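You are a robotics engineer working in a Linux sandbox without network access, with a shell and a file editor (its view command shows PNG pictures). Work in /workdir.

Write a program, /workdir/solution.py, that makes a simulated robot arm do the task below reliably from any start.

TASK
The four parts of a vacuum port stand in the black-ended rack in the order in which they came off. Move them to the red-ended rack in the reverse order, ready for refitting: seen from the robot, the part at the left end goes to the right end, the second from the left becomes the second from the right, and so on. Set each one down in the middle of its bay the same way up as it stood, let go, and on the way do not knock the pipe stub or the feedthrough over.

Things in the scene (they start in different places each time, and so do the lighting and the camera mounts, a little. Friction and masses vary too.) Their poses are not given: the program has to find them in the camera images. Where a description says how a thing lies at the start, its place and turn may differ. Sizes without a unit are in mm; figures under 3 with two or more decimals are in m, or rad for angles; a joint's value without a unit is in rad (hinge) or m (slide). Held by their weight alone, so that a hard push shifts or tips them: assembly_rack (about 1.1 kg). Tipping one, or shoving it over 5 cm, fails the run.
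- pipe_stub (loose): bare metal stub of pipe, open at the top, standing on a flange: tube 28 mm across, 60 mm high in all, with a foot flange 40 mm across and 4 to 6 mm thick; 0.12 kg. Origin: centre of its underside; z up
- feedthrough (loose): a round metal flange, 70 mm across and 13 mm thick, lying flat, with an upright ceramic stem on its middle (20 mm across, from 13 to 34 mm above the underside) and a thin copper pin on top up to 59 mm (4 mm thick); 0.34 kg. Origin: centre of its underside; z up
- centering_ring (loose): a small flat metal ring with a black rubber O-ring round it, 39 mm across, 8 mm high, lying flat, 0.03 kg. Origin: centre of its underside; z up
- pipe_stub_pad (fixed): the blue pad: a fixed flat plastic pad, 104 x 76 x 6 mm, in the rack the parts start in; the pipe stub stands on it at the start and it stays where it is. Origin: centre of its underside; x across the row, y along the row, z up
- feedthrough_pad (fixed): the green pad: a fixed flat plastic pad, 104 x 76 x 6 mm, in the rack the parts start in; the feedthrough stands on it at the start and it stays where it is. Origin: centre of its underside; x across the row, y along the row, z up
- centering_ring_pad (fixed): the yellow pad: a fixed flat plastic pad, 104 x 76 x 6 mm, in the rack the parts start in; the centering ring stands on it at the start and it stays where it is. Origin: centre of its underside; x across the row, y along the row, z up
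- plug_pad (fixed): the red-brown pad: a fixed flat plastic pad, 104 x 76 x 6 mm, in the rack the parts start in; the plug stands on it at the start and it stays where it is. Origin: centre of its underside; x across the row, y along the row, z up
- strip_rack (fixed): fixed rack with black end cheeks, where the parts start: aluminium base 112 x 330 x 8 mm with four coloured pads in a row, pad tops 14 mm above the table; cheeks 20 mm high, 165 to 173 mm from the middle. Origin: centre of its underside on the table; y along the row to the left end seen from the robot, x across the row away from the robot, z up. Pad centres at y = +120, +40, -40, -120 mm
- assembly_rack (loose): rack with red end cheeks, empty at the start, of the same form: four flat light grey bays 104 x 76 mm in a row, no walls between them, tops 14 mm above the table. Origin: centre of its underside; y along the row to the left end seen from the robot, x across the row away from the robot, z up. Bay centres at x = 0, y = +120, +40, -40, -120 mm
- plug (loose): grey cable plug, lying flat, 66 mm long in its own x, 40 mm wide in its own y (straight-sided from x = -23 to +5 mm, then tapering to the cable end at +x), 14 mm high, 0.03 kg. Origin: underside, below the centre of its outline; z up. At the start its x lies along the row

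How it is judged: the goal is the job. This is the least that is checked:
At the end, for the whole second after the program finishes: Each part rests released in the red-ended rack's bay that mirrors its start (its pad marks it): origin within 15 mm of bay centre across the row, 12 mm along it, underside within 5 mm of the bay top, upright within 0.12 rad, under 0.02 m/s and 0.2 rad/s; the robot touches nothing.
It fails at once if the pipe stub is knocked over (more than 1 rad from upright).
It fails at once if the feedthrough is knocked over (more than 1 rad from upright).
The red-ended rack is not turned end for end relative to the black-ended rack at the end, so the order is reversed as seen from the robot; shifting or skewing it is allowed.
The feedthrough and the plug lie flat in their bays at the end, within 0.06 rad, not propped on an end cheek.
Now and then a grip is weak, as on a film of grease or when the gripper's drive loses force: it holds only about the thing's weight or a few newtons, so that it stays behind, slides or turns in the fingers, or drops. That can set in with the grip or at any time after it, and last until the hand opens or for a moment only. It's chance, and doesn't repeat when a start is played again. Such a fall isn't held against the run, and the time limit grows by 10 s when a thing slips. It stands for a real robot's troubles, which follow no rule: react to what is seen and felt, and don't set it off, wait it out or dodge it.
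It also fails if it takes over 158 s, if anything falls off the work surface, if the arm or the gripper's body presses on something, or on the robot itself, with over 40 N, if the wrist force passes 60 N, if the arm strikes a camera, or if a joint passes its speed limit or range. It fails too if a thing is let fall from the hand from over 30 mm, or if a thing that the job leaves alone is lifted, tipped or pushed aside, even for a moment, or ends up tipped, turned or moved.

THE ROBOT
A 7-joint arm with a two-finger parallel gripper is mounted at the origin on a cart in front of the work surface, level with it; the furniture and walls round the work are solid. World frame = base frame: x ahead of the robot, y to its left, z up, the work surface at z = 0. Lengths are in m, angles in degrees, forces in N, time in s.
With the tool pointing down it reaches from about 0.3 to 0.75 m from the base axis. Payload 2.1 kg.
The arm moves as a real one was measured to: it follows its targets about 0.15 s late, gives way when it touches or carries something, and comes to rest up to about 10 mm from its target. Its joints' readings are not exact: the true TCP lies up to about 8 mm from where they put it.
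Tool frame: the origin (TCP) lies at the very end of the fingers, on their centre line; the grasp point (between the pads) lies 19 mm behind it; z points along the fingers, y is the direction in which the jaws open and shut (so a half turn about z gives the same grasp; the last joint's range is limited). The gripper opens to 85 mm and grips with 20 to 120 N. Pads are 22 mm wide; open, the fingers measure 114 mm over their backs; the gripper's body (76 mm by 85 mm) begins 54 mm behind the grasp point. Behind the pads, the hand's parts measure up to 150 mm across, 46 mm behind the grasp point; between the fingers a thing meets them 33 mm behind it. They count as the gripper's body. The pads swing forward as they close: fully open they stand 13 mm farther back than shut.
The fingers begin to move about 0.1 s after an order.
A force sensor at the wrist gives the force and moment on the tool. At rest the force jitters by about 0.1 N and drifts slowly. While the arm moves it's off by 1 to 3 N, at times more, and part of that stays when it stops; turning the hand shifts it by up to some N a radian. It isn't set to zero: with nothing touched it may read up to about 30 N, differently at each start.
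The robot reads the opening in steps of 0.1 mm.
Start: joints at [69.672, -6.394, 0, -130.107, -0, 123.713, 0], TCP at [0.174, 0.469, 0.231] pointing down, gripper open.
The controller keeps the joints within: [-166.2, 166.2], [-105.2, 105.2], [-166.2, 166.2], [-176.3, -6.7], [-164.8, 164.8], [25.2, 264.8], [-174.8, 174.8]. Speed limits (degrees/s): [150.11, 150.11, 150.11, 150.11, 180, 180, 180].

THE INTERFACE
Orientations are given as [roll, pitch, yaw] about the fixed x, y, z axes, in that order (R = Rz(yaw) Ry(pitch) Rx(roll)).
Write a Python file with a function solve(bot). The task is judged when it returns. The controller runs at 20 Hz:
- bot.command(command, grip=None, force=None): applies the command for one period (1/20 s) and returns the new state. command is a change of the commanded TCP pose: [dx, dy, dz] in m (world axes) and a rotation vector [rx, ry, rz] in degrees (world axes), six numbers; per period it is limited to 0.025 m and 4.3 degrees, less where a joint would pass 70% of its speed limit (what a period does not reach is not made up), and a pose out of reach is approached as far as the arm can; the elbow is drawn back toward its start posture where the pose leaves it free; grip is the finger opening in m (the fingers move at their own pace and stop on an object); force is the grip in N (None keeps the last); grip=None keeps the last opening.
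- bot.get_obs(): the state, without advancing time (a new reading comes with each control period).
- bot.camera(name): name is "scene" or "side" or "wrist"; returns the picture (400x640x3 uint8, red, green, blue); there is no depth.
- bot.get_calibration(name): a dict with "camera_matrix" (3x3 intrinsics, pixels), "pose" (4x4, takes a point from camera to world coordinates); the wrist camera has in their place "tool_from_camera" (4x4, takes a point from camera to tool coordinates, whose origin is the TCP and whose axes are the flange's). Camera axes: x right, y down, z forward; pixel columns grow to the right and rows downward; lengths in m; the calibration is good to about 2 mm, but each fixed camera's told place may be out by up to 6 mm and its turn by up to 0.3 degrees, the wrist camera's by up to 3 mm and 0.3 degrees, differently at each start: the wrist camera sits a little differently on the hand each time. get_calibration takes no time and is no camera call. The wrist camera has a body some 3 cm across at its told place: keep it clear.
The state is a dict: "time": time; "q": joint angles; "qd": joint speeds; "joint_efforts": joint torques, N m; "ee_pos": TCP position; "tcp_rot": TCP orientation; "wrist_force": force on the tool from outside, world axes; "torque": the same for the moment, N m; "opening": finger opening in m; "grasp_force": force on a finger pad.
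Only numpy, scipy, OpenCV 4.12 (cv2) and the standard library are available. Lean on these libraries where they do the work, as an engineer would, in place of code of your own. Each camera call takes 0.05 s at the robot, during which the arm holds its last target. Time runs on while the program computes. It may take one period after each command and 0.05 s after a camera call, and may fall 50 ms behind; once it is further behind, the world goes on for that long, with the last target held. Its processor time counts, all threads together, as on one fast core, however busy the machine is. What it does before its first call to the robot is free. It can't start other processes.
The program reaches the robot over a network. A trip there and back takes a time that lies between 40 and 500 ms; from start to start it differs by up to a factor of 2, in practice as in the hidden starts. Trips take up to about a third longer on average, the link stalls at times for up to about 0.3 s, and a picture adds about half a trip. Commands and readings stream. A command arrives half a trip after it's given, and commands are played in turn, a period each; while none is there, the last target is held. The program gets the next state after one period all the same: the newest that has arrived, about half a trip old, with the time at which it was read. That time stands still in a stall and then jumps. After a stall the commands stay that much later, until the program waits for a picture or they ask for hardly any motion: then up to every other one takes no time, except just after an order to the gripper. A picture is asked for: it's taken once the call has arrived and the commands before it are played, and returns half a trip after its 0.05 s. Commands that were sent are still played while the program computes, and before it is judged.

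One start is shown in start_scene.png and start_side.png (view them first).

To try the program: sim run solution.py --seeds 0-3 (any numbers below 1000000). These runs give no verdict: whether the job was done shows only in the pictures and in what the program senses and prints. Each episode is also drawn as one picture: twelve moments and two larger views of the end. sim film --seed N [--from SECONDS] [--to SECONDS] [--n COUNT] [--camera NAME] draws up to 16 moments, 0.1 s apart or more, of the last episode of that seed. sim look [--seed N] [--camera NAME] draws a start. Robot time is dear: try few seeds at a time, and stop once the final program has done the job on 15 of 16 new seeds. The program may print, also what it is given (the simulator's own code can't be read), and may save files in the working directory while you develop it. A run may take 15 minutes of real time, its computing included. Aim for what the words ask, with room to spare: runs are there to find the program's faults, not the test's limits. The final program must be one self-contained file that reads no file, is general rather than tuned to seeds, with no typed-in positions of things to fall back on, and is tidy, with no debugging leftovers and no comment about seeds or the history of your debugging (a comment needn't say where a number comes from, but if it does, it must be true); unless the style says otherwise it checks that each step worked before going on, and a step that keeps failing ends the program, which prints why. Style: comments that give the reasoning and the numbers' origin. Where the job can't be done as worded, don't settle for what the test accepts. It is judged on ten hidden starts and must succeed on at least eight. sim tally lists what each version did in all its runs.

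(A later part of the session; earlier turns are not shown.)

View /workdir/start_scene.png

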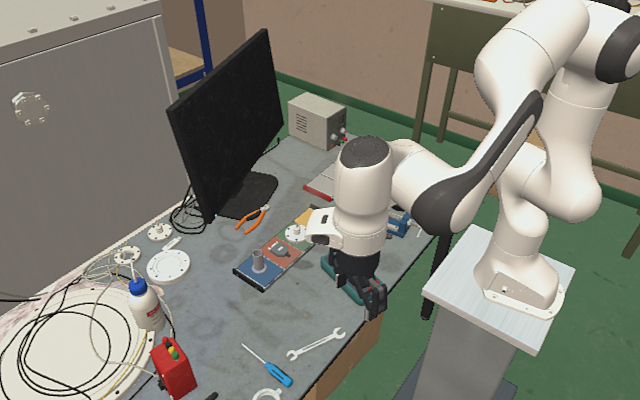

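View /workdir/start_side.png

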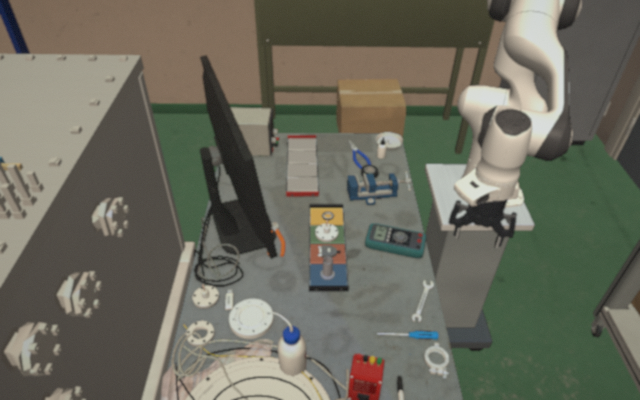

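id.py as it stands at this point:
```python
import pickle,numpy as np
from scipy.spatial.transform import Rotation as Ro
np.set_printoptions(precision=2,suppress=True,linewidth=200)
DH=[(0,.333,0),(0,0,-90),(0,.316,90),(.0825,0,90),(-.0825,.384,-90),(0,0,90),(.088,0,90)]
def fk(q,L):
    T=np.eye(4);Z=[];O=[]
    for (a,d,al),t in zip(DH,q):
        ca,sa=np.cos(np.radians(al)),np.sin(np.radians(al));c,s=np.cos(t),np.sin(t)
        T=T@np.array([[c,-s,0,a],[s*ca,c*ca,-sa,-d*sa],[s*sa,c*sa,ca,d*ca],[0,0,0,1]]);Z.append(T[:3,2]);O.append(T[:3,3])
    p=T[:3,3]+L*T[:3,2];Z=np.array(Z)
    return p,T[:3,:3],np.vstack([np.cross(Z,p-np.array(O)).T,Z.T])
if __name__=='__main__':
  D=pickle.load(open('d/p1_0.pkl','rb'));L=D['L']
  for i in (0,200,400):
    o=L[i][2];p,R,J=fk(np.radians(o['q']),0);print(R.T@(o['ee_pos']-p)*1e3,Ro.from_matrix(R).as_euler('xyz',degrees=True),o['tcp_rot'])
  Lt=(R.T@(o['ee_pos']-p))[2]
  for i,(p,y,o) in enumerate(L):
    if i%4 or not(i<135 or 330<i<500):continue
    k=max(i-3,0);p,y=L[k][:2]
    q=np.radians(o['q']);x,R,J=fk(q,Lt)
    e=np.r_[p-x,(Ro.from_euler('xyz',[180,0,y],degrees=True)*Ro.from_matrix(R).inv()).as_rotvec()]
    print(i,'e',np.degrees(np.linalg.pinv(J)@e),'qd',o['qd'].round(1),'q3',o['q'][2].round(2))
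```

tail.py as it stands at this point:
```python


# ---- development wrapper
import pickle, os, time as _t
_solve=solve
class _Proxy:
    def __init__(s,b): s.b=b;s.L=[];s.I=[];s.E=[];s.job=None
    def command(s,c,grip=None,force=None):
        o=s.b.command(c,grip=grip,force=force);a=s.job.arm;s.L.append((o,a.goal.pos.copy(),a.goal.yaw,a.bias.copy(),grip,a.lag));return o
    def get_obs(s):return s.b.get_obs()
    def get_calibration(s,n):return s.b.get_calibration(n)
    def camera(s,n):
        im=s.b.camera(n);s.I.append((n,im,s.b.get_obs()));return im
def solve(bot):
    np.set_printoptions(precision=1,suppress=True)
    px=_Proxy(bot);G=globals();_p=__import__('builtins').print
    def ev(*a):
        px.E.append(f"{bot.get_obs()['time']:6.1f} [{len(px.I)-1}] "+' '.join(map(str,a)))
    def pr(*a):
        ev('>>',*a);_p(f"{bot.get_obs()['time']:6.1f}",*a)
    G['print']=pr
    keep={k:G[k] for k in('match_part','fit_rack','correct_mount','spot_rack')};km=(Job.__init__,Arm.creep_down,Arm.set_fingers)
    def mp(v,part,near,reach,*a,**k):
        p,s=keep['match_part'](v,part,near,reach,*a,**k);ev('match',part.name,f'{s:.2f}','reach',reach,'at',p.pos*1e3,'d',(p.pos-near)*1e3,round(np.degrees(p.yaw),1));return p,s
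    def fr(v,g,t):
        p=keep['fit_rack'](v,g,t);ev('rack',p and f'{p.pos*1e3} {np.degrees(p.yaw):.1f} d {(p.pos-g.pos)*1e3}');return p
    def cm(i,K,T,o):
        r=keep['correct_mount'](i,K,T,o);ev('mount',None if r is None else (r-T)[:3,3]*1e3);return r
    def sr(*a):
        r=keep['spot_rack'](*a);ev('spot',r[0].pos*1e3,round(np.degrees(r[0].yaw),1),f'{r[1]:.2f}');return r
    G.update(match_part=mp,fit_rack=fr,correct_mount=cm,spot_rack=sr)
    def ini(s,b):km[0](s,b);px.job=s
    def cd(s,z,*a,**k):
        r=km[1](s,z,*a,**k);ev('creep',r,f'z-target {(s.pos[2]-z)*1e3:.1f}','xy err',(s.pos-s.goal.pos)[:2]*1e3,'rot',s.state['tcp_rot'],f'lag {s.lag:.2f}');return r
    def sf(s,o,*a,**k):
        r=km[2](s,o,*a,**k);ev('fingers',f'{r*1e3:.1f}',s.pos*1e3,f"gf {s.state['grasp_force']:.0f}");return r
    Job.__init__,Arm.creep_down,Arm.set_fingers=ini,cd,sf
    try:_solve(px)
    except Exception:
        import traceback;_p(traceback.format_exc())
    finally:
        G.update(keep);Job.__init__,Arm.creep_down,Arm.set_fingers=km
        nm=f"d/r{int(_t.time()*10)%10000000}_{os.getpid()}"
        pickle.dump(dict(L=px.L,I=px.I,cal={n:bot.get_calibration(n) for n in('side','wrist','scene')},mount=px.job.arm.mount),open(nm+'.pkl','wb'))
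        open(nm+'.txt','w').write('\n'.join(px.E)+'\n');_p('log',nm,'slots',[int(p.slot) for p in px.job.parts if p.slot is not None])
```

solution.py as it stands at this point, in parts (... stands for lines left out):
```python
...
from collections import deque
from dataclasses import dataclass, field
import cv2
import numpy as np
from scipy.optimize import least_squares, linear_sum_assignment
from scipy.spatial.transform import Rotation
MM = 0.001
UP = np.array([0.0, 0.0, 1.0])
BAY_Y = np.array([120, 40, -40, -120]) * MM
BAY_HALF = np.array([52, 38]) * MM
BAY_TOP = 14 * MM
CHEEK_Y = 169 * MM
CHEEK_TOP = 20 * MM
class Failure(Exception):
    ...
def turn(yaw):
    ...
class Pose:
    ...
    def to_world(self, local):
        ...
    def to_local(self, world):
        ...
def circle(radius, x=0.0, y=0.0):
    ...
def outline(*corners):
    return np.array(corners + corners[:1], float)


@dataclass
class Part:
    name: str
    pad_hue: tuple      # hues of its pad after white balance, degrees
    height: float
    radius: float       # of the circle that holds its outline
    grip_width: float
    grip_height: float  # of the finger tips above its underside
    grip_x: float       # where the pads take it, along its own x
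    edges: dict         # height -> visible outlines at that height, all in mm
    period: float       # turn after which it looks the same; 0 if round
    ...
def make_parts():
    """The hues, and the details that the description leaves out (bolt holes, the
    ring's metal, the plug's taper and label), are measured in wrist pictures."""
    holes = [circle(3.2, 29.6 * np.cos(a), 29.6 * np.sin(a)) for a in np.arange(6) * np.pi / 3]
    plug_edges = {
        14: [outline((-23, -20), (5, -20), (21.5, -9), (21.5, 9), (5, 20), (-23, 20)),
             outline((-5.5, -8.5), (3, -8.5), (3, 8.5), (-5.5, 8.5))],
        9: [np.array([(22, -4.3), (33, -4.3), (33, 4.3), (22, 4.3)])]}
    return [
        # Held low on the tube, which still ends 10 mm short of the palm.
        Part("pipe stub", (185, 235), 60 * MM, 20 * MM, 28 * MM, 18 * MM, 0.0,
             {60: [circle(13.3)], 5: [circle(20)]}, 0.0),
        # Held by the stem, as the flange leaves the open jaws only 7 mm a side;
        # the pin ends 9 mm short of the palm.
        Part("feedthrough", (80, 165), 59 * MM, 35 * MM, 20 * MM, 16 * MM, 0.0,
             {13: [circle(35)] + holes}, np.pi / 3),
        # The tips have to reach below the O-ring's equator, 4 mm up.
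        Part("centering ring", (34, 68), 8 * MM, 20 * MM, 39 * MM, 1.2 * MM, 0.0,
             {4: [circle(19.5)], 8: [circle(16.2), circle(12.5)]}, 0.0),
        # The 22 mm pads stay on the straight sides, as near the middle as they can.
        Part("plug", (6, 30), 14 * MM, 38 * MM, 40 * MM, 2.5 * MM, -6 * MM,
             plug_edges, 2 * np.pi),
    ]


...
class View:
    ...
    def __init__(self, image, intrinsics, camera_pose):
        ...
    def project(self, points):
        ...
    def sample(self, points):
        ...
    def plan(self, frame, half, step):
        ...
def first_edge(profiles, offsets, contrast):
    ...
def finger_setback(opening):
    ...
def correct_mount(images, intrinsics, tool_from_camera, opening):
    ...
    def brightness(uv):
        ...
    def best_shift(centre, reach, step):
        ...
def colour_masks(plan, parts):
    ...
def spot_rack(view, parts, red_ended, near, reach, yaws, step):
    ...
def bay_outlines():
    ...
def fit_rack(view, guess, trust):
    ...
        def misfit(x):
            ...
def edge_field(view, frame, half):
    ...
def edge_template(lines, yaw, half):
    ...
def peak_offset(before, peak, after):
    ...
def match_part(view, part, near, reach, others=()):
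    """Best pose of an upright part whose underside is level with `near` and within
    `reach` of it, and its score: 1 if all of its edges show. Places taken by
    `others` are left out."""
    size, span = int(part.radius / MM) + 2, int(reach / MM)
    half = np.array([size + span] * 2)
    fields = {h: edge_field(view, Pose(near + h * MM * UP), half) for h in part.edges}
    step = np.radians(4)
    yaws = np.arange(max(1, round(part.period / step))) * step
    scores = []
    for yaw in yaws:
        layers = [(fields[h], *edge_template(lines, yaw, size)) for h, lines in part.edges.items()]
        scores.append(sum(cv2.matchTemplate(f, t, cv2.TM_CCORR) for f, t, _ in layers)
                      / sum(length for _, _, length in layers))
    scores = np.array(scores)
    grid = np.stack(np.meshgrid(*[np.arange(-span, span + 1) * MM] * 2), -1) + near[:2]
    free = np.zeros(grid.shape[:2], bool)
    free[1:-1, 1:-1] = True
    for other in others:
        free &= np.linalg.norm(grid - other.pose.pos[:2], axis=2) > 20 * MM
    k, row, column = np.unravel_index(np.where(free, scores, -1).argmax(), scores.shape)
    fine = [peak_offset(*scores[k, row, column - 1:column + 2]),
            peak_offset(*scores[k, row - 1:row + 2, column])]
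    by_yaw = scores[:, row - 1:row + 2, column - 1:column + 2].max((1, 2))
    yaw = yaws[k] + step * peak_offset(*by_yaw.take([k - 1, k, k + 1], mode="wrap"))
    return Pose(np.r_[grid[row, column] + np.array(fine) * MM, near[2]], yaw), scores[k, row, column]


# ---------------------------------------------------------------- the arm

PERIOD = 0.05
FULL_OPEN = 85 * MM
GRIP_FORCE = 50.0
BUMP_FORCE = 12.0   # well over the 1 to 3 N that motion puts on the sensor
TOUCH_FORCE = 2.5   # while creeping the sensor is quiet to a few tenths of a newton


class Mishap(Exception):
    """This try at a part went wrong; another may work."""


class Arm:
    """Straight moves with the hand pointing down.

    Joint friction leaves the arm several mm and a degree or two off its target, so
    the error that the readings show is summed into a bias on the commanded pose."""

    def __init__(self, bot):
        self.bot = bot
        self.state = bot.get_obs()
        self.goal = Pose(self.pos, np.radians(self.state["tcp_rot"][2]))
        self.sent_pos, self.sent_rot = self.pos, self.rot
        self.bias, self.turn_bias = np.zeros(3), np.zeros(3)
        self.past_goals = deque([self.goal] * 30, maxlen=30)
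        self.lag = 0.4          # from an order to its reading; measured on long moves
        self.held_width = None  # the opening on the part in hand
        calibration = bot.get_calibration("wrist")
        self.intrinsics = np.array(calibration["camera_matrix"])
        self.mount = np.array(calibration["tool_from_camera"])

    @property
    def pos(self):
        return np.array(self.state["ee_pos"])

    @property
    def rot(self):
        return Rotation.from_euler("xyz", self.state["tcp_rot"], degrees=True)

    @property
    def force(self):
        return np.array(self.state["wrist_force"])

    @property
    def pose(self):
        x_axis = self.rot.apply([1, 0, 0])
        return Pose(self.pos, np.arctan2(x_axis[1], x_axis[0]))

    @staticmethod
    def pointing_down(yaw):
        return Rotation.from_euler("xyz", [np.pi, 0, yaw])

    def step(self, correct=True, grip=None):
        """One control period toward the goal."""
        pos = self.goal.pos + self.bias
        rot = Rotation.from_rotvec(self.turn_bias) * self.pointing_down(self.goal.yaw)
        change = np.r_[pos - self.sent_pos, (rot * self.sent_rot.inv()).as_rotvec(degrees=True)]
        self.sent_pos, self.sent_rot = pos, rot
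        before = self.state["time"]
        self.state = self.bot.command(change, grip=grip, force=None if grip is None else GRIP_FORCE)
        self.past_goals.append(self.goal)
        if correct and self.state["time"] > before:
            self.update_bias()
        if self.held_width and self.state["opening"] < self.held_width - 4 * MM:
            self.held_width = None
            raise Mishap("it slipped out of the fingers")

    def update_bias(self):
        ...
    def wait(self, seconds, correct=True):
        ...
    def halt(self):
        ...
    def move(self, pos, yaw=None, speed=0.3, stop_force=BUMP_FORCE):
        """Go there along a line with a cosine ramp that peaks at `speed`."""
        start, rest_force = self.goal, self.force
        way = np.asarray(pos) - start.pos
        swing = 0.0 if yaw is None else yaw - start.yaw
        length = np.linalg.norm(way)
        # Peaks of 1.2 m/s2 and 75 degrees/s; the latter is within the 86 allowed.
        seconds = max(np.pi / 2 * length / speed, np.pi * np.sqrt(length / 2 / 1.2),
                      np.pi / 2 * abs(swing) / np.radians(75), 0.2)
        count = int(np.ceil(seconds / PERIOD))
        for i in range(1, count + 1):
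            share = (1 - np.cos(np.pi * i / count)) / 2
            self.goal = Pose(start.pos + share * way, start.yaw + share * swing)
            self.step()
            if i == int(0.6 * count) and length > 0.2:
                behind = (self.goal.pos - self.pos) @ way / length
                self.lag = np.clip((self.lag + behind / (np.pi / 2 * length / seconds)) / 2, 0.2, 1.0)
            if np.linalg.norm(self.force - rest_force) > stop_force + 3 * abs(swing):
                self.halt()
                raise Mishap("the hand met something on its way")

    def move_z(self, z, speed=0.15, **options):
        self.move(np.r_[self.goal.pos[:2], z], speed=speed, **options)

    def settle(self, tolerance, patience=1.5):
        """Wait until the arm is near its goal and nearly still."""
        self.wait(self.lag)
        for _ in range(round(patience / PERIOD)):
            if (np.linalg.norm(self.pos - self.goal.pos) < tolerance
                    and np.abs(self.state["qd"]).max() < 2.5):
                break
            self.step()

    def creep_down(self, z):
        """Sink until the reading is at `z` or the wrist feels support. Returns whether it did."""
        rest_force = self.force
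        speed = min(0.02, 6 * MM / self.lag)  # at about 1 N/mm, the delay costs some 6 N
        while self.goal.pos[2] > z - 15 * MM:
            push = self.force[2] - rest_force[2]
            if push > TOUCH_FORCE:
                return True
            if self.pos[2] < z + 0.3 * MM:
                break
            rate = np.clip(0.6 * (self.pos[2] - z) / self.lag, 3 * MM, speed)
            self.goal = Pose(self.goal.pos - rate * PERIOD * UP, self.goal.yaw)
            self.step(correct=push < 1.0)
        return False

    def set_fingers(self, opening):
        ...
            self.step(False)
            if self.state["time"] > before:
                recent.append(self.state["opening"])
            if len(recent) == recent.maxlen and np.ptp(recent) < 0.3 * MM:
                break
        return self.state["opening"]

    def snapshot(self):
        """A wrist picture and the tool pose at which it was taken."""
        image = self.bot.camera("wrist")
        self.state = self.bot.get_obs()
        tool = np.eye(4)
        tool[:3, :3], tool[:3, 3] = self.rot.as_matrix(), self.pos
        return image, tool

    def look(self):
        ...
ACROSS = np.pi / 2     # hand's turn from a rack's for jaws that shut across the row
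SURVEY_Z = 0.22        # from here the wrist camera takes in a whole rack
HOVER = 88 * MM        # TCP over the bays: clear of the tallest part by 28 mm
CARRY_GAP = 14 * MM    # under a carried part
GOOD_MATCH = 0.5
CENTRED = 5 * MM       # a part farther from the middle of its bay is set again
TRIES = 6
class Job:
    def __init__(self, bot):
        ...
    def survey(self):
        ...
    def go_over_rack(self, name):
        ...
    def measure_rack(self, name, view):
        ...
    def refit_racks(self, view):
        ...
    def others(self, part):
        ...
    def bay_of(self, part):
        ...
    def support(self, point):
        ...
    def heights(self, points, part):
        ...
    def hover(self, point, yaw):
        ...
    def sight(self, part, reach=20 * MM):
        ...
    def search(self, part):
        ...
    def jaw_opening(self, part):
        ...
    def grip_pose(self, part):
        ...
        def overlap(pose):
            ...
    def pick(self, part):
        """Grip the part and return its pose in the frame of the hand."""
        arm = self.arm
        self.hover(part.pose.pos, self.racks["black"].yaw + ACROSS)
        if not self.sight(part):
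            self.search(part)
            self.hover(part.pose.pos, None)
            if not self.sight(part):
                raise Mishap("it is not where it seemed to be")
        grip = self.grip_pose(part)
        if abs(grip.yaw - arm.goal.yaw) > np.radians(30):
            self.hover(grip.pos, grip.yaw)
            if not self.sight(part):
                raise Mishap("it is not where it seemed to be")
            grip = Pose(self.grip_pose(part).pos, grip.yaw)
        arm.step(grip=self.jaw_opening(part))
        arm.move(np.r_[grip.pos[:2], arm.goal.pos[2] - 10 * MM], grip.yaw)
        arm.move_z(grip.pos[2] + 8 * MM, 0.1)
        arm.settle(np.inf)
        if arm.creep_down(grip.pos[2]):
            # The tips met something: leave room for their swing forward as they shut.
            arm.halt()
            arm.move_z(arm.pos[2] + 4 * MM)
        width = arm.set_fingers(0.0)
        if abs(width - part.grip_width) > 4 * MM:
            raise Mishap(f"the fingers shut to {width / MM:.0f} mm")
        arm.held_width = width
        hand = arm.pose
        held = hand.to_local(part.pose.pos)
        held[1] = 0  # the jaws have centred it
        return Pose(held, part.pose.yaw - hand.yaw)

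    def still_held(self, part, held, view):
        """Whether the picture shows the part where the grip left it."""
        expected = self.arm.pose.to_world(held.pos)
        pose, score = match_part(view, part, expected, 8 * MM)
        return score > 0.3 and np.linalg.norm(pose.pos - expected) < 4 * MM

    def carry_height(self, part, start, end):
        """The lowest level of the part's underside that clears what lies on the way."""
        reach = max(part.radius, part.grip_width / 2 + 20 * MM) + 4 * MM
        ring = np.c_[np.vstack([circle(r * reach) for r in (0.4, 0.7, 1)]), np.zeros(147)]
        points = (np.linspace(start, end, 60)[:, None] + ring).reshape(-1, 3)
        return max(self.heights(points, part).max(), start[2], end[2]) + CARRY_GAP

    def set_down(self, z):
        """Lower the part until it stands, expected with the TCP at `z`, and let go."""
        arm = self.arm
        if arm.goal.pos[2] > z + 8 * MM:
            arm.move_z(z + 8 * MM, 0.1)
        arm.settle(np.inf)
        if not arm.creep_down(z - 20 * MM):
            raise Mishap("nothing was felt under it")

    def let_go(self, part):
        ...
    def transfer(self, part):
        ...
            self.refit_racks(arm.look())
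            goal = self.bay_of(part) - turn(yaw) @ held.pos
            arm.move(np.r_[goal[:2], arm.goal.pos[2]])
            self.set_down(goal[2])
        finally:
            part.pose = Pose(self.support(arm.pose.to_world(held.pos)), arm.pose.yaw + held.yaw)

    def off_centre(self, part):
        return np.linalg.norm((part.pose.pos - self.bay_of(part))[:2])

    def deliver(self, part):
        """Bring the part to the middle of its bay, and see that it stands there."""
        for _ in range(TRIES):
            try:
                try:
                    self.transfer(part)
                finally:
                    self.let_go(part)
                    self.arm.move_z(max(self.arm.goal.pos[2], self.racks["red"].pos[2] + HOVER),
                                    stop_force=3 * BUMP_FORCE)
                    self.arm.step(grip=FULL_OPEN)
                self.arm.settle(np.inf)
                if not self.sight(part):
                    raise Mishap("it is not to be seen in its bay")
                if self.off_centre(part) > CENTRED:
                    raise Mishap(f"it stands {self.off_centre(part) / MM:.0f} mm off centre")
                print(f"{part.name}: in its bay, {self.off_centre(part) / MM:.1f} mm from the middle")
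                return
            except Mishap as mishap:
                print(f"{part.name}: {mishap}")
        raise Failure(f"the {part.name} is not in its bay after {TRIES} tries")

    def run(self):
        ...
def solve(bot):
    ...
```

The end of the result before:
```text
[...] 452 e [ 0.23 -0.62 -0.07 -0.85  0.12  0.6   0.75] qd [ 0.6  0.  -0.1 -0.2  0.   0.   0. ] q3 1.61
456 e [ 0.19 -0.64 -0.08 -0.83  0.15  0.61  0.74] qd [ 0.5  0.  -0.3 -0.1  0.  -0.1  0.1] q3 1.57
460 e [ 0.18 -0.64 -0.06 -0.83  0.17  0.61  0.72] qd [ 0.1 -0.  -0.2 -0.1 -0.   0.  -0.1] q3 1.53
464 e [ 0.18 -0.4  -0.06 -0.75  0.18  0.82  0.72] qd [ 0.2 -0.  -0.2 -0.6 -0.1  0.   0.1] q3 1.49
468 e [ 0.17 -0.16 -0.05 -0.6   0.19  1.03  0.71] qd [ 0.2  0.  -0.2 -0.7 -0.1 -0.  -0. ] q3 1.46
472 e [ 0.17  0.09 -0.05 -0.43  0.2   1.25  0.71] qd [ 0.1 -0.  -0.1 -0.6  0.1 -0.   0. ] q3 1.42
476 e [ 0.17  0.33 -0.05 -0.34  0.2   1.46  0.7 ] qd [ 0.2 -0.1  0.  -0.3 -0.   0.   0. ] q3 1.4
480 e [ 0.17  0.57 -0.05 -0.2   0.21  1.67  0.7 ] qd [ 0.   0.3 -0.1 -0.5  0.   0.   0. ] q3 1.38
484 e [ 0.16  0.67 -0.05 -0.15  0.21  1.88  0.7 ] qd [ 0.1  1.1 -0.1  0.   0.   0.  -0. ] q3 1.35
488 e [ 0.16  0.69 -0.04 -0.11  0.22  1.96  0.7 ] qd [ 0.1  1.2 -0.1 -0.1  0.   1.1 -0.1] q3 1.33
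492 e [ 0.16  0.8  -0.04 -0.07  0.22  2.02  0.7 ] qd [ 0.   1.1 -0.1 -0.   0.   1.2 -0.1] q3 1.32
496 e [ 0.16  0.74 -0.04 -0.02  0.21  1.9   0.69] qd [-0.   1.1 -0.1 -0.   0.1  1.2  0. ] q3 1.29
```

```bash
cd /workdir; cat > id2.py <<'E'
from id import *
from scipy.optimize import least_squares
rows=[]
for k in (0,1):
  L=pickle.load(open(f'd/p1_{k}.pkl','rb'))['L']
  for i in range(4,min(len(L)-1,498)):
    o=L[i][2]
    if not(.03<o['time']-L[i-1][2]['time']<.07):continue
    q=np.radians(o['q']);x,R,J=fk(q,.2804)
    p,y=L[i-2][:2]
    e=np.r_[p-x,(Ro.from_euler('xyz',[180,0,y],degrees=True)*Ro.from_matrix(R).inv()).as_rotvec()]
    rows.append((k,i,J,e,np.radians(o['qd'])))
Kq=np.diag([40,30,50,25,35,25,10.]);Kx=np.diag([750,750,750,15,15,15.])
T=np.array([(Kq+J.T@Kx@J)@np.linalg.pinv(J)@e for k,i,J,e,v in rows]);V=np.degrees([r[4] for r in rows])
for j in range(7):
    s=''
    for a,b in((-8,-3),(-3,-.7),(-.25,.25),(.7,3),(3,8)):
        m=(V[:,j]>a)&(V[:,j]<b)
        s+=f' | {m.sum():3d} '+(str(np.percentile(T[m,j],[10,50,90])) if m.any() else '')
    print(j+1,s)
E
python3 id2.py
```

```text
1  | 109 [-8.67 -0.74  1.08] |  48 [-4.76 -0.75  0.76] | 167 [-2.29 -0.44  0.69] |  48 [-1.77 -0.15  5.13] |  27 [-3.47  6.31 15.74]
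2  |  29 [-2.64 -1.78  0.79] |  31 [-2.39 -1.92 -1.27] | 400 [-2.37 -1.01  0.49] |  61 [-0.04  0.33  1.96] |  41 [0.11 0.68 9.42]
3  |  69 [-21.67 -11.61  -3.82] |  84 [-9.94 -1.84 -1.4 ] | 222 [-8.72 -1.26  7.08] |  75 [-3.63  0.62 17.69] | 124 [-1.13  0.92 11.38]
4  |  34 [-10.01  -4.95  -0.13] |  61 [-4.63 -0.88  0.42] | 320 [-0.5   0.74  2.46] |  76 [0.55 2.48 4.36] |  39 [0.8  3.94 6.42]
5  |  17 [0.32 1.35 2.46] |  77 [-7.17 -1.26  1.3 ] | 552 [-3.77 -0.5   1.44] |  17 [-3.07  0.81  1.39] |  28 [-3.75 -0.82  0.59]
6  |  26 [-1.05  1.22  2.49] |  48 [-2.82 -1.01  0.4 ] | 475 [-1.01  0.97  2.38] |  52 [0.78 1.88 3.99] |  39 [-1.48  0.68  3.54]
7  |  29 [-0.83 -0.59 -0.44] |  14 [-0.65 -0.46 -0.4 ] | 377 [-0.34  0.25  0.38] |  15 [0.43 0.44 0.68] |  17 [0.46 0.52 0.95]
```

```bash
cd /workdir; cat > p2.py <<'E'
import numpy as np, pickle
def solve(bot):
    o=bot.get_obs(); L=[]
    st=dict(p=np.array(o['ee_pos']),yaw=o['tcp_rot'][2],tag='')
    def step(p,yaw):
        o=bot.command([*(p-st['p']),0,0,yaw-st['yaw']]); st['p']=p;st['yaw']=yaw
        L.append((p,yaw,o,st['tag']))
    def go(p,yaw,n,hold,lin=False):
        p=np.array(p);p0,y0=st['p'],st['yaw']
        for i in range(1,n+1):
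            s=i/n if lin else .5-.5*np.cos(np.pi*i/n);step(p0+s*(p-p0),y0+s*(yaw-y0))
        for i in range(hold):step(p,yaw)
    for c in ([.53,.36,.15],[.58,-.12,.15]):
        st['tag']='';go(c,90,50,30)
        for d in ([0,0,-.05],[0,0,.05],[0,0,-.05],[0,0,.05],[-.04,0,0],[.04,0,0],[0,-.04,0],[0,.04,0]):
            st['tag']=str(d);go(st['p']+d,90,28,10,True)
    pickle.dump(L,open('d/p2.pkl','wb'))
E
sim run p2.py --seeds 1
cat > id3.py <<'E'
from id import *
L=pickle.load(open('d/p2.pkl','rb'))
Kq=np.diag([40,30,50,25,35,25,10.]);Kx=np.diag([750,750,750,15,15,15.])
for i in range(len(L)):
    p,y,o,tag=L[i]
    if tag and (i+1==len(L) or np.any(L[i+1][0]!=p)) and np.all(L[i-1][0]==p):
        q=np.radians(o['q']);x,R,J=fk(q,.2804)
        e=np.r_[p-x,(Ro.from_euler('xyz',[180,0,y],degrees=True)*Ro.from_matrix(R).inv()).as_rotvec()]
        d=np.linalg.pinv(J)@e
        print(tag.ljust(14),e[:3]*1e3,np.degrees(e[3:]),'dq',np.degrees(d),'tau',(Kq+J.T@Kx@J)@d,'mv',L[i][2]['q']-L[i-37][2]['q'])
for i in range(len(L)-8*38+36,len(L)-5*38,2):print(L[i][0]*1e3,(L[i][2]['ee_pos']-L[i][0])*1e3,L[i][2]['q'])
E
python3 id3.py
```

```text
seed 1: ran (39.77 s)
  peaks (forces smoothed over 0.04 s; joint_speed as a share of its limit): {'wrist_N': 0.83, 'joint_speed': 0.2}
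seed 1 drawn, picture: /workdir/pics/film_5_1.png
1 run
[0, 0, -0.05]  [ 4.53  1.27 -0.91] [ 0.25 -1.16  0.33] dq [ 0.15  0.08 -0.14 -0.29 -0.45  1.47 -0.02] tau [-0.53 -0.57 -0.87  1.46 -0.58  1.83 -0.09] mv [-2.58  4.58  2.78 -0.12 -0.54  2.77 -0.  ]
[0, 0, 0.05]   [-2.73 -4.14  3.74] [-0.96  0.37 -0.15] dq [ 0.26 -0.46 -0.27  0.09 -0.67 -1.4   0.59] tau [-0.77 -1.17 -1.28 -0.47 -0.75 -1.52  0.14] mv [-1.01 -3.62  1.06  1.26 -0.7  -2.91 -0.  ]
[0, 0, -0.05]  [ 4.53  1.32 -0.96] [ 0.18 -1.21 -0.21] dq [ 0.29  0.08 -0.26 -0.3  -0.5   1.49  0.58] tau [-0.55 -0.56 -1.08  1.46 -0.53  1.84  0.15] mv [-0.52  3.59  0.56 -1.25 -0.17  2.91 -0.  ]
[0, 0, 0.05]   [-2.72 -4.17  3.74] [-1.    0.35 -0.35] dq [ 0.31 -0.47 -0.31  0.09 -0.7  -1.4   0.82] tau [-0.8  -1.18 -1.38 -0.47 -0.75 -1.52  0.23] mv [-0.19 -3.59  0.2   1.26 -0.15 -2.9   0.  ]
[-0.04, 0, 0]  [-0.41 -1.9   3.06] [-0.21 -1.5  -0.47] dq [ 0.55 -1.2  -0.33 -1.56 -1.16  1.47  1.42] tau [-0.33 -2.11 -1.1   0.1  -1.    0.82  0.37] mv [ 0.32 -4.49  1.74 -6.28 -0.3  -0.12  1.98]
[0.04, 0, 0]   [ 3.36 -1.91 -0.26] [-0.98  0.18  0.98] dq [ 0.05  0.77 -0.15  1.33 -0.82 -1.27 -0.56] tau [-1.38  0.48 -1.69  0.88 -1.23 -0.39 -0.35] mv [-1.15  3.25 -0.7   5.05 -0.14 -0.   -0.26]
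[0, -0.04, 0]  [-2.11 -4.19  3.6 ] [-0.21 -0.63  0.96] dq [ 0.03 -1.2  -0.08 -1.34 -0.64  0.58 -0.62] tau [-0.89 -1.86 -1.1  -0.65 -0.96 -0.23 -0.36] mv [-2.56 -1.49 -0.56 -2.64 -0.    0.   -3.12]
[0, 0.04, 0]   [ 2.28 -0.16 -0.38] [-1.16  0.08 -0.56] dq [ 0.53  0.78 -0.39  1.34 -1.02 -1.24  1.38] tau [-0.45  0.53 -1.27  0.87 -0.9  -0.37  0.39] mv [ 1.73  1.47  1.19  2.62 -0.   -0.    1.33]
[0, 0, -0.05]  [ 4.11 -3.24 -0.85] [-0.61 -1.07  0.44] dq [ 0.03  0.1  -0.12 -0.3  -0.43  1.57 -0.23] tau [-0.9  -0.65 -1.16  1.67 -0.64  1.94 -0.16] mv [-3.39  4.99  3.53 -0.51  0.    4.44 -0.  ]
[0, 0, 0.05]   [-4.75 -2.35  4.05] [-0.53  0.88  0.02] dq [ 0.17 -0.53 -0.27  0.1  -0.91 -1.37  0.51] tau [-1.32 -1.27 -1.8  -0.32 -1.07 -1.37  0.08] mv [-1.4  -4.01  1.4   1.21 -0.61 -3.26  0.  ]
[0, 0, -0.05]  [ 4.15 -3.63 -0.85] [-0.84 -1.05 -0.01] dq [ 0.21  0.1  -0.27 -0.3  -0.69  1.6   0.44] tau [-1.06 -0.7  -1.6   1.73 -0.79  1.99  0.08] mv [-0.74  3.97  0.78 -1.21 -0.12  3.25 -0.  ]
[0, 0, 0.05]   [-4.72 -2.4   4.04] [-0.58  0.88 -0.19] dq [ 0.22 -0.53 -0.3   0.1  -0.95 -1.36  0.76] tau [-1.36 -1.29 -1.9  -0.3  -1.07 -1.36  0.18] mv [-0.31 -3.99  0.3   1.21 -0.18 -3.26 -0.  ]
[-0.04, 0, 0]  [-1.83 -3.03  3.27] [-0.95 -0.95  0.5 ] dq [ 0.09 -1.16 -0.16 -1.34 -0.96  1.31  0.06] tau [-1.2  -2.09 -1.5   0.32 -1.19  0.85 -0.12] mv [-0.81 -5.33  0.02 -7.05 -0.22 -0.15  0.  ]
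[0.04, 0, 0]   [ 1.09 -3.03  0.07] [-0.64  0.86 -0.27] dq [ 0.26  0.68 -0.27  1.19 -1.   -1.2   0.94] tau [-1.11  0.29 -1.63  0.94 -1.03 -0.34  0.23] mv [ 0.    4.12  0.75  5.96  0.   -0.   -0.  ]
[0, -0.04, 0]  [-0.2  -4.   -0.14] [-0.34  1.14  0.96] dq [-0.04  0.77 -0.15  1.39 -0.77 -1.63 -0.61] tau [-1.54  0.63 -1.77  0.59 -1.2  -0.79 -0.36] mv [-3.26  1.36 -0.32  1.93 -0.11 -0.27 -2.25]
[0, 0.04, 0]   [-5.13 -1.76  2.59] [-0.92  0.64 -0.52] dq [ 0.43 -0.68 -0.36 -0.44 -1.25 -0.65  1.44] tau [-1.07 -0.75 -1.81 -1.1  -1.2  -1.18  0.39] mv [ 1.98 -0.    1.57 -0.31 -0.   -0.27  2.01]
[ 580. -120.  100.] [-4.28  3.2   0.81] [  -7.51   19.11   -4.21 -117.44    2.48  135.28 -102.85]
[ 580.   -120.    101.79] [-4.08  3.33 -0.94] [  -7.64   19.1    -4.08 -117.44    2.48  135.31 -102.85]
[ 580.   -120.    105.36] [-4.05  3.4  -4.52] [  -7.74   19.1    -3.98 -117.44    2.48  135.32 -102.85]
[ 580.   -120.    108.93] [-4.03  3.48 -8.13] [  -7.84   19.11   -3.88 -117.44    2.48  135.32 -102.85]
[ 580.  -120.   112.5] [ -3.67   3.44 -11.48] [  -7.93   19.11   -3.79 -117.41    2.48  135.34 -102.85]
[ 580.   -120.    116.07] [ -1.87   3.16 -13.5 ] [  -8.02   19.1    -3.7  -117.2     2.45  135.33 -102.85]
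[ 580.   -120.    119.64] [  0.16   2.77 -14.61] [  -8.09   18.99   -3.62 -117.01    2.4   135.33 -102.85]
[ 580.   -120.    123.21] [  1.94   2.44 -14.74] [  -8.17   18.71   -3.54 -116.93    2.36  135.33 -102.85]
[ 580.   -120.    126.79] [  3.31   2.2  -14.55] [  -8.26   18.34   -3.45 -116.93    2.3   135.33 -102.85]
[ 580.   -120.    130.36] [  4.67   2.   -14.4 ] [  -8.33   17.98   -3.37 -116.93    2.25  135.33 -102.85]
[ 580.   -120.    133.93] [  5.47   1.88 -14.85] [  -8.4    17.67   -3.3  -116.93    2.21  135.26 -102.85]
[ 580.  -120.   137.5] [  5.51   1.92 -15.14] [  -8.48   17.32   -3.23 -116.93    2.17  134.99 -102.85]
[ 580.   -120.    141.07] [  5.36   2.06 -14.92] [  -8.55   16.92   -3.15 -116.88    2.12  134.58 -102.85]
[ 580.   -120.    144.64] [  5.35   2.1  -14.77] [  -8.62   16.57   -3.08 -116.78    2.07  134.15 -102.84]
[ 580.   -120.    148.21] [  5.38   2.16 -14.61] [  -8.69   16.23   -3.01 -116.66    2.03  133.7  -102.85]
[ 580. -120.  150.] [  5.39   2.14 -13.05] [  -8.76   15.93   -2.96 -116.54    2.    133.28 -102.84]
[ 580. -120.  150.] [ 5.38  2.18 -9.24] [  -8.82   15.59   -2.89 -116.39    1.96  132.79 -102.85]
[ 580. -120.  150.] [ 5.39  2.22 -5.85] [  -8.88   15.3    -2.83 -116.26    1.93  132.36 -102.85]
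[ 580. -120.  150.] [ 5.12  2.28 -4.14] [  -8.94   15.12   -2.78 -116.23    1.91  132.14 -102.85]
[ 580. -120.  150.] [ 5.12  2.28 -4.14] [  -8.94   15.12   -2.78 -116.23    1.91  132.14 -102.85]
[ 580.   -120.    148.21] [ 4.7   2.33 -2.28] [  -9.07   15.09   -2.66 -116.23    1.87  132.04 -102.85]
[ 580.   -120.    144.64] [4.68 2.33 1.28] [  -9.11   15.09   -2.61 -116.23    1.85  132.03 -102.85]
[ 580.   -120.    141.07] [4.69 2.37 4.86] [  -9.14   15.09   -2.57 -116.22    1.84  132.03 -102.85]
[ 580.  -120.   137.5] [4.64 2.39 8.43] [  -9.19   15.09   -2.52 -116.23    1.83  132.02 -102.85]
[ 580.   -120.    133.93] [ 3.85  2.53 11.24] [  -9.25   15.09   -2.47 -116.32    1.82  132.02 -102.84]
[ 580.   -120.    130.36] [ 1.72  2.92 12.7 ] [  -9.3    15.11   -2.41 -116.58    1.81  132.02 -102.85]
[ 580.   -120.    126.79] [-0.46  3.33 13.26] [  -9.35   15.25   -2.36 -116.79    1.8   132.02 -102.85]
[ 580.   -120.    123.21] [-1.91  3.63 13.67] [  -9.39   15.5    -2.32 -116.86    1.79  132.02 -102.85]
[ 580.   -120.    119.64] [-3.12  3.81 13.64] [  -9.44   15.85   -2.28 -116.87    1.79  132.02 -102.85]
[ 580.   -120.    116.07] [-4.36  3.96 13.4 ] [  -9.49   16.22   -2.23 -116.87    1.78  132.04 -102.84]
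[ 580.  -120.   112.5] [-4.63  3.94 14.43] [  -9.52   16.49   -2.21 -116.87    1.78  132.18 -102.85]
[ 580.   -120.    108.93] [-4.58  3.88 13.7 ] [  -9.57   16.93   -2.15 -116.93    1.77  132.62 -102.85]
[ 580.   -120.    105.36] [-4.6   3.82 13.62] [  -9.61   17.28   -2.11 -117.02    1.77  133.04 -102.85]
[ 580.   -120.    101.79] [-4.6   3.86 13.53] [  -9.64   17.63   -2.07 -117.11    1.77  133.47 -102.84]
[ 580. -120.  100.] [-4.59  3.79 11.48] [  -9.67   18.     -2.03 -117.22    1.77  133.94 -102.84]
[ 580. -120.  100.] [-4.6   3.77  8.22] [  -9.7    18.31   -2.   -117.3     1.76  134.34 -102.85]
[ 580. -120.  100.] [-4.63  3.73  5.28] [  -9.73   18.59   -1.97 -117.38    1.76  134.7  -102.85]
[ 580. -120.  100.] [-4.54  3.69  1.74] [  -9.76   18.96   -1.93 -117.44    1.76  135.12 -102.85]
[ 580. -120.  100.] [-4.32  3.63  0.81] [  -9.79   19.07   -1.9  -117.44    1.75  135.25 -102.85]
```

```bash
cd /workdir; python3 - <<'E'
import re
s=open('part1.py').read()
s=s.replace('''    grip_x: float       # where the pads take it, along its own x
''','''    grip_x: float       # where the pads take it, along its own x
    grip_force: float
''')
s=s.replace("18 * MM, 0.0,\n             {60: [circle(13.3)], 5: [circle(20)]}, 0.0),","18 * MM, 0.0, 50,\n             {60: [circle(13.8), circle(13.3), circle(12.8)], 5: [circle(20)]}, 0.0),")
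s=s.replace("        # Held low on the tube, which still ends 10 mm short of the palm.\n","        # Held low on the tube, which still ends 10 mm short of the palm. The rim\n        # counts threefold, as the foot can have the very grey of a bay.\n")
s=s.replace("16 * MM, 0.0,\n","16 * MM, 0.0, 60,\n").replace("1.2 * MM, 0.0,\n","2 * MM, 0.0, 30,\n").replace("2.5 * MM, -6 * MM,\n","3 * MM, -6 * MM, 40,\n")
s=s.replace("# The tips have to reach below the O-ring's equator, 4 mm up.","# The tips have to reach below the O-ring's equator, 4 mm up; a hard grip\n        # so far out would splay them.")
open('part1.py','w').write(s)

s=open('part2.py').read()
def rep(a,b,new):
    global s
    i=s.index(a);j=s.index(b,i);s=s[:i]+new+s[j:]
rep("GRIP_FORCE = 50.0","class Mishap",'''BUMP_FORCE = 12.0   # well over the 1 to 3 N that motion puts on the sensor
TOUCH_FORCE = 3.0   # while creeping the sensor is quiet to a few tenths of a newton

# What joint friction leaves between command and arm after a slow vertical move, as
# measured at 0.6 m reach: outward, upward, and tilt about the level axis across the arm.
SLACK_DOWN = np.array([4.7 * MM, -0.9 * MM, np.radians(-1.15)])
SLACK_UP = np.array([-4.3 * MM, 3.9 * MM, np.radians(0.9)])


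''')
s=s.replace('''    Joint friction leaves the arm several mm and a degree or two off its target, so
    the error that the readings show is summed into a bias on the commanded pose."""''','''    Joint friction leaves the arm several mm and a degree or two off its target, so
    the error that the readings show is summed into a bias on the commanded pose.
    Before a vertical move the bias is preset, or the hand would veer by some 10 mm
    while the joints reverse one after the other."""''')
s=s.replace("def step(self, correct=True, grip=None):","def step(self, correct=True, grip=None, force=None):").replace("force=None if grip is None else GRIP_FORCE","force=force")
s=s.replace('''        if self.held_width and self.state["opening"] < self.held_width - 4 * MM:
            self.held_width = None
            raise Mishap("it slipped out of the fingers")
''','''        self.recent_forces.append(self.force)
        if self.held_width and self.state["opening"] < self.held_width - 4 * MM:
            self.held_width = None
            raise Mishap("it slipped out of the grip")
''')
s=s.replace('''        self.lag = 0.4 ''','''        self.recent_forces = deque([self.force], maxlen=7)
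        self.lag = 0.4 ''')
s=s.replace('''    @property
    def pose(self):''','''    @property
    def steady_force(self):
        return np.median(self.recent_forces, axis=0)

    @property
    def pose(self):''')
s=s.replace("start, rest_force = self.goal, self.force","start, rest_force = self.goal, self.steady_force")
rep("    def move_z(","    def settle",'''    def take_up(self, slack):
        """Preset the bias in the arm's vertical plane, over three periods."""
        outward = np.r_[self.goal.pos[:2], 0] / np.linalg.norm(self.goal.pos[:2])
        across = np.cross(UP, outward)
        change = slack - [self.bias @ outward, self.bias[2], self.turn_bias @ across]
        for _ in range(3):
            self.bias = self.bias + (change[0] * outward + change[1] * UP) / 3
            self.turn_bias = self.turn_bias + change[2] * across / 3
            self.step(correct=False)

    def move_z(self, z, speed=0.15, **options):
        self.take_up(SLACK_UP if z > self.goal.pos[2] else SLACK_DOWN)
        self.move(np.r_[self.goal.pos[:2], z], speed=speed, **options)

''')
rep("    def creep_down","    def snapshot",'''    def lower(self, fast_to, z):
        """Sink to `z`, creeping from `fast_to` on. Stops, and returns True, if the
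        wrist feels support on the way."""
        rest = self.steady_force[2]
        if self.goal.pos[2] > fast_to:
            self.move_z(fast_to, 0.1)
            self.wait(self.lag)
        else:
            self.take_up(SLACK_DOWN)
        speed = min(0.018, 5 * MM / self.lag)  # at about 1 N/mm, the delay costs some 5 N
        waited = 0.0
        while waited < self.lag + 0.15:
            pushes = np.array(self.recent_forces)[-2:, 2] - rest
            if pushes.min() > TOUCH_FORCE:
                # Stop pressing, or the hand would lurch down when it lets go.
                self.halt()
                self.take_up((SLACK_DOWN + SLACK_UP) / 2)
                return True
            if self.goal.pos[2] > z:
                self.goal = Pose(self.goal.pos - min(speed * PERIOD, self.goal.pos[2] - z + 1e-9) * UP,
                                 self.goal.yaw)
            else:
                waited += PERIOD
            self.step(correct=pushes.max() < 1.0)
        return False

    def set_fingers(self, opening, force=None):
        """Move the fingers and wait until they have stopped. The bias is held, as
        it would fight whatever the hand rests on."""
        self.held_width = None
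        self.step(False, opening, force)
        self.wait(self.lag, False)
        recent = deque(maxlen=4)
        for _ in range(60):
            before = self.state["time"]
            self.step(False)
            if self.state["time"] > before:
                recent.append(self.state["opening"])
            if len(recent) == recent.maxlen and np.ptp(recent) < 0.3 * MM:
                break
        return self.state["opening"]

''')
rep("        arm.step(grip=self.jaw_opening(part))","    def carry_height",'''        arm.step(grip=self.jaw_opening(part))
        arm.move(np.r_[grip.pos[:2], arm.goal.pos[2]], grip.yaw)
        if arm.lower(grip.pos[2] + 7 * MM, grip.pos[2]):
            # The tips met something: leave room for their swing forward as they shut.
            arm.move_z(arm.pos[2] + 4 * MM)
        width = arm.set_fingers(0.0, part.grip_force)
        if abs(width - part.grip_width) > 6 * MM:
            raise Mishap(f"the fingers shut to {width / MM:.0f} mm")
        arm.held_width = width
        # The jaws centre the part and may drag it, so it is measured again in the hand.
        view = arm.look()
        held = Pose(arm.pose.to_local(part.pose.pos) * [1, 0, 1], part.pose.yaw - arm.pose.yaw)
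        return self.seen_in_hand(part, held, view) or held

    def seen_in_hand(self, part, held, view):
        """The part's pose in the hand's frame, if the picture shows it near `held`."""
        hand = self.arm.pose
        pose, score = match_part(view, part, hand.to_world(held.pos), 8 * MM)
        # The fingers hide up to half of its edges.
        return Pose(hand.to_local(pose.pos), pose.yaw - hand.yaw) if score > 0.3 else None

    def has_slid(self, part, held, view):
        """The camera looks in at a slant, so a part that sinks 5 mm seems to shift 2.5 mm."""
        seen = self.seen_in_hand(part, held, view)
        return seen is None or np.linalg.norm(seen.pos - held.pos) > 2.5 * MM

''')
rep("    def set_down(","    def off_centre",'''    def set_down(self, z, sure):
        """Lower the part until it stands, which is expected with the TCP at `z`. If
        that is not `sure`, as it may hang lower, the hand creeps from higher up."""
        if not self.arm.lower(z + (7 if sure else 45) * MM, z - 25 * MM):
            raise Mishap("nothing was felt under it")

    def over_bay(self, part, held):
        """TCP pose at which the held part stands in the middle of its bay."""
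        yaw = self.racks["red"].yaw + ACROSS
        return Pose(self.bay_of(part) - turn(yaw) @ held.pos, yaw)

    def carry(self, part, held):
        """Take the gripped part to its bay and stand it there."""
        arm, start = self.arm, self.arm.pos
        z = self.carry_height(part, part.pose.pos, self.bay_of(part)) - held.pos[2]
        arm.move_z(z)
        arm.settle(3 * MM)
        if self.has_slid(part, held, arm.look()):
            self.set_down(start[2], sure=False)
            arm.held_width = None
            raise Mishap("it slid in the fingers")
        goal = self.over_bay(part, held)
        arm.move(np.r_[goal.pos[:2], z], goal.yaw)
        arm.settle(5 * MM)
        view = arm.look()
        self.refit_racks(view)
        slid = self.has_slid(part, held, view)
        goal = self.over_bay(part, held)
        arm.move(np.r_[goal.pos[:2], z])
        self.set_down(goal.pos[2], sure=not slid)

    def rescue(self, part, held):
        """After a mishap on the way: if the part still hangs in the fingers, bring it
        to its bay with room below for it to hang lower, so that it is not let fall."""
        arm = self.arm
        arm.held_width = arm.set_fingers(0.0)
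        if arm.held_width < 1.5 * MM:
            return
        goal = self.over_bay(part, held)
        level = self.carry_height(part, arm.pos * [1, 1, 0], self.bay_of(part))
        z = level + part.height
        arm.move_z(z, stop_force=2 * BUMP_FORCE)
        arm.move(np.r_[goal.pos[:2], z], goal.yaw, 0.15)
        arm.settle(3 * MM)
        self.set_down(goal.pos[2], sure=False)

    def transfer(self, part):
        """One try at moving the part; it ends with the hand open and raised."""
        arm = self.arm
        try:
            held = self.pick(part)
            try:
                self.carry(part, held)
            except Slid:
                raise
            except Mishap as mishap:
                print(f"{part.name}: {mishap}")
                self.rescue(part, held)
            finally:
                part.pose = Pose(self.support(arm.pose.to_world(held.pos)), arm.pose.yaw + held.yaw)
        finally:
            arm.set_fingers(self.jaw_opening(part))
            arm.halt()
            arm.move_z(max(arm.pos[2], self.racks["red"].pos[2] + HOVER), stop_force=np.inf)
            arm.step(grip=FULL_OPEN)

''')
s=s.replace('''            self.set_down(start[2], sure=False)
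            arm.held_width = None
            raise Mishap("it slid in the fingers")
''','''            print(f"{part.name}: it slid in the fingers and is put back")
            self.set_down(start[2], sure=False)
            return
''').replace('''            except Slid:
                raise
''','')
rep("                try:\n                    self.transfer(part)","                if not self.sight(part):\n                    raise Mishap(\"it is not to be seen",'''                self.transfer(part)
                self.arm.settle(np.inf)
''')
s=s.replace("it is not to be seen in its bay","it is not to be seen under the hand")
open('part2.py','w').write(s)
t=open('tail.py').read().replace('creep_down','lower').replace("def cd(s,z,*a,**k):\n        r=km[1](s,z,*a,**k)","def cd(s,f,z,*a,**k):\n        r=km[1](s,f,z,*a,**k)")
open('tail.py','w').write(t)
E
cat > mk.sh <<'E'
cat part1.py part2.py > solution.py; cat solution.py tail.py > dev.py
E
sh mk.sh; sim run dev.py --seeds 1-4
```

```text
seed 1: ran (58.88 s, 0.51 s of it while the program computed)
  peaks (forces smoothed over 0.04 s; joint_speed as a share of its limit): {'wrist_N': 15.28, 'joint_speed': 0.46}
  printed:
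      15.2 pipe stub: the hand met something on its way
      27.0 pipe stub: it is not to be seen under the hand
      57.5 Stopped: the pipe stub is not to be found upright on or near the racks
    log d/r2214523_1435 slots [0, 3, 2, 1]
seed 2: ran (82.16 s, 1.8 s of it while the program computed)
  peaks (forces smoothed over 0.04 s; joint_speed as a share of its limit): {'wrist_N': 7.56, 'joint_speed': 0.57}
  printed:
      25.3 pipe stub: in its bay, 2.0 mm from the middle
      40.0 feedthrough: in its bay, 1.5 mm from the middle
      58.0 centering ring: in its bay, 1.2 mm from the middle
      80.7 plug: in its bay, 2.8 mm from the middle
    log d/r2214946_1431 slots [1, 3, 0, 2]
seed 3: ran (91.27 s, 1.52 s of it while the program computed)
  peaks (forces smoothed over 0.04 s; joint_speed as a share of its limit): {'wrist_N': 9.13, 'joint_speed': 0.4}
  printed:
      19.9 pipe stub: in its bay, 3.2 mm from the middle
      36.9 feedthrough: in its bay, 2.4 mm from the middle
      46.2 centering ring: it slipped out of the grip
      48.7 centering ring: it stands 710 mm off centre
      66.5 centering ring: in its bay, 4.0 mm from the middle
      89.9 plug: in its bay, 4.1 mm from the middle
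    log d/r2215263_1432 slots [0, 2, 3, 1]
seed 4: ran (91.75 s, 2.21 s of it while the program computed)
  peaks (forces smoothed over 0.04 s; joint_speed as a share of its limit): {'wrist_N': 9.2, 'joint_speed': 0.39}
  printed:
      20.1 pipe stub: in its bay, 0.4 mm from the middle
      34.7 feedthrough: in its bay, 1.6 mm from the middle
      53.1 centering ring: in its bay, 2.4 mm from the middle
      65.5 plug: it slipped out of the grip
      68.1 plug: it stands 658 mm off centre
      90.4 plug: in its bay, 1.1 mm from the middle
    log d/r2215185_1436 slots [3, 2, 1, 0]
seed 1 drawn, picture: /workdir/pics/film_9_1.png
seed 2 drawn, picture: /workdir/pics/film_9_2.png
seed 3 drawn, picture: /workdir/pics/film_9_3.png
seed 4 drawn, picture: /workdir/pics/film_9_4.png
4 run
```

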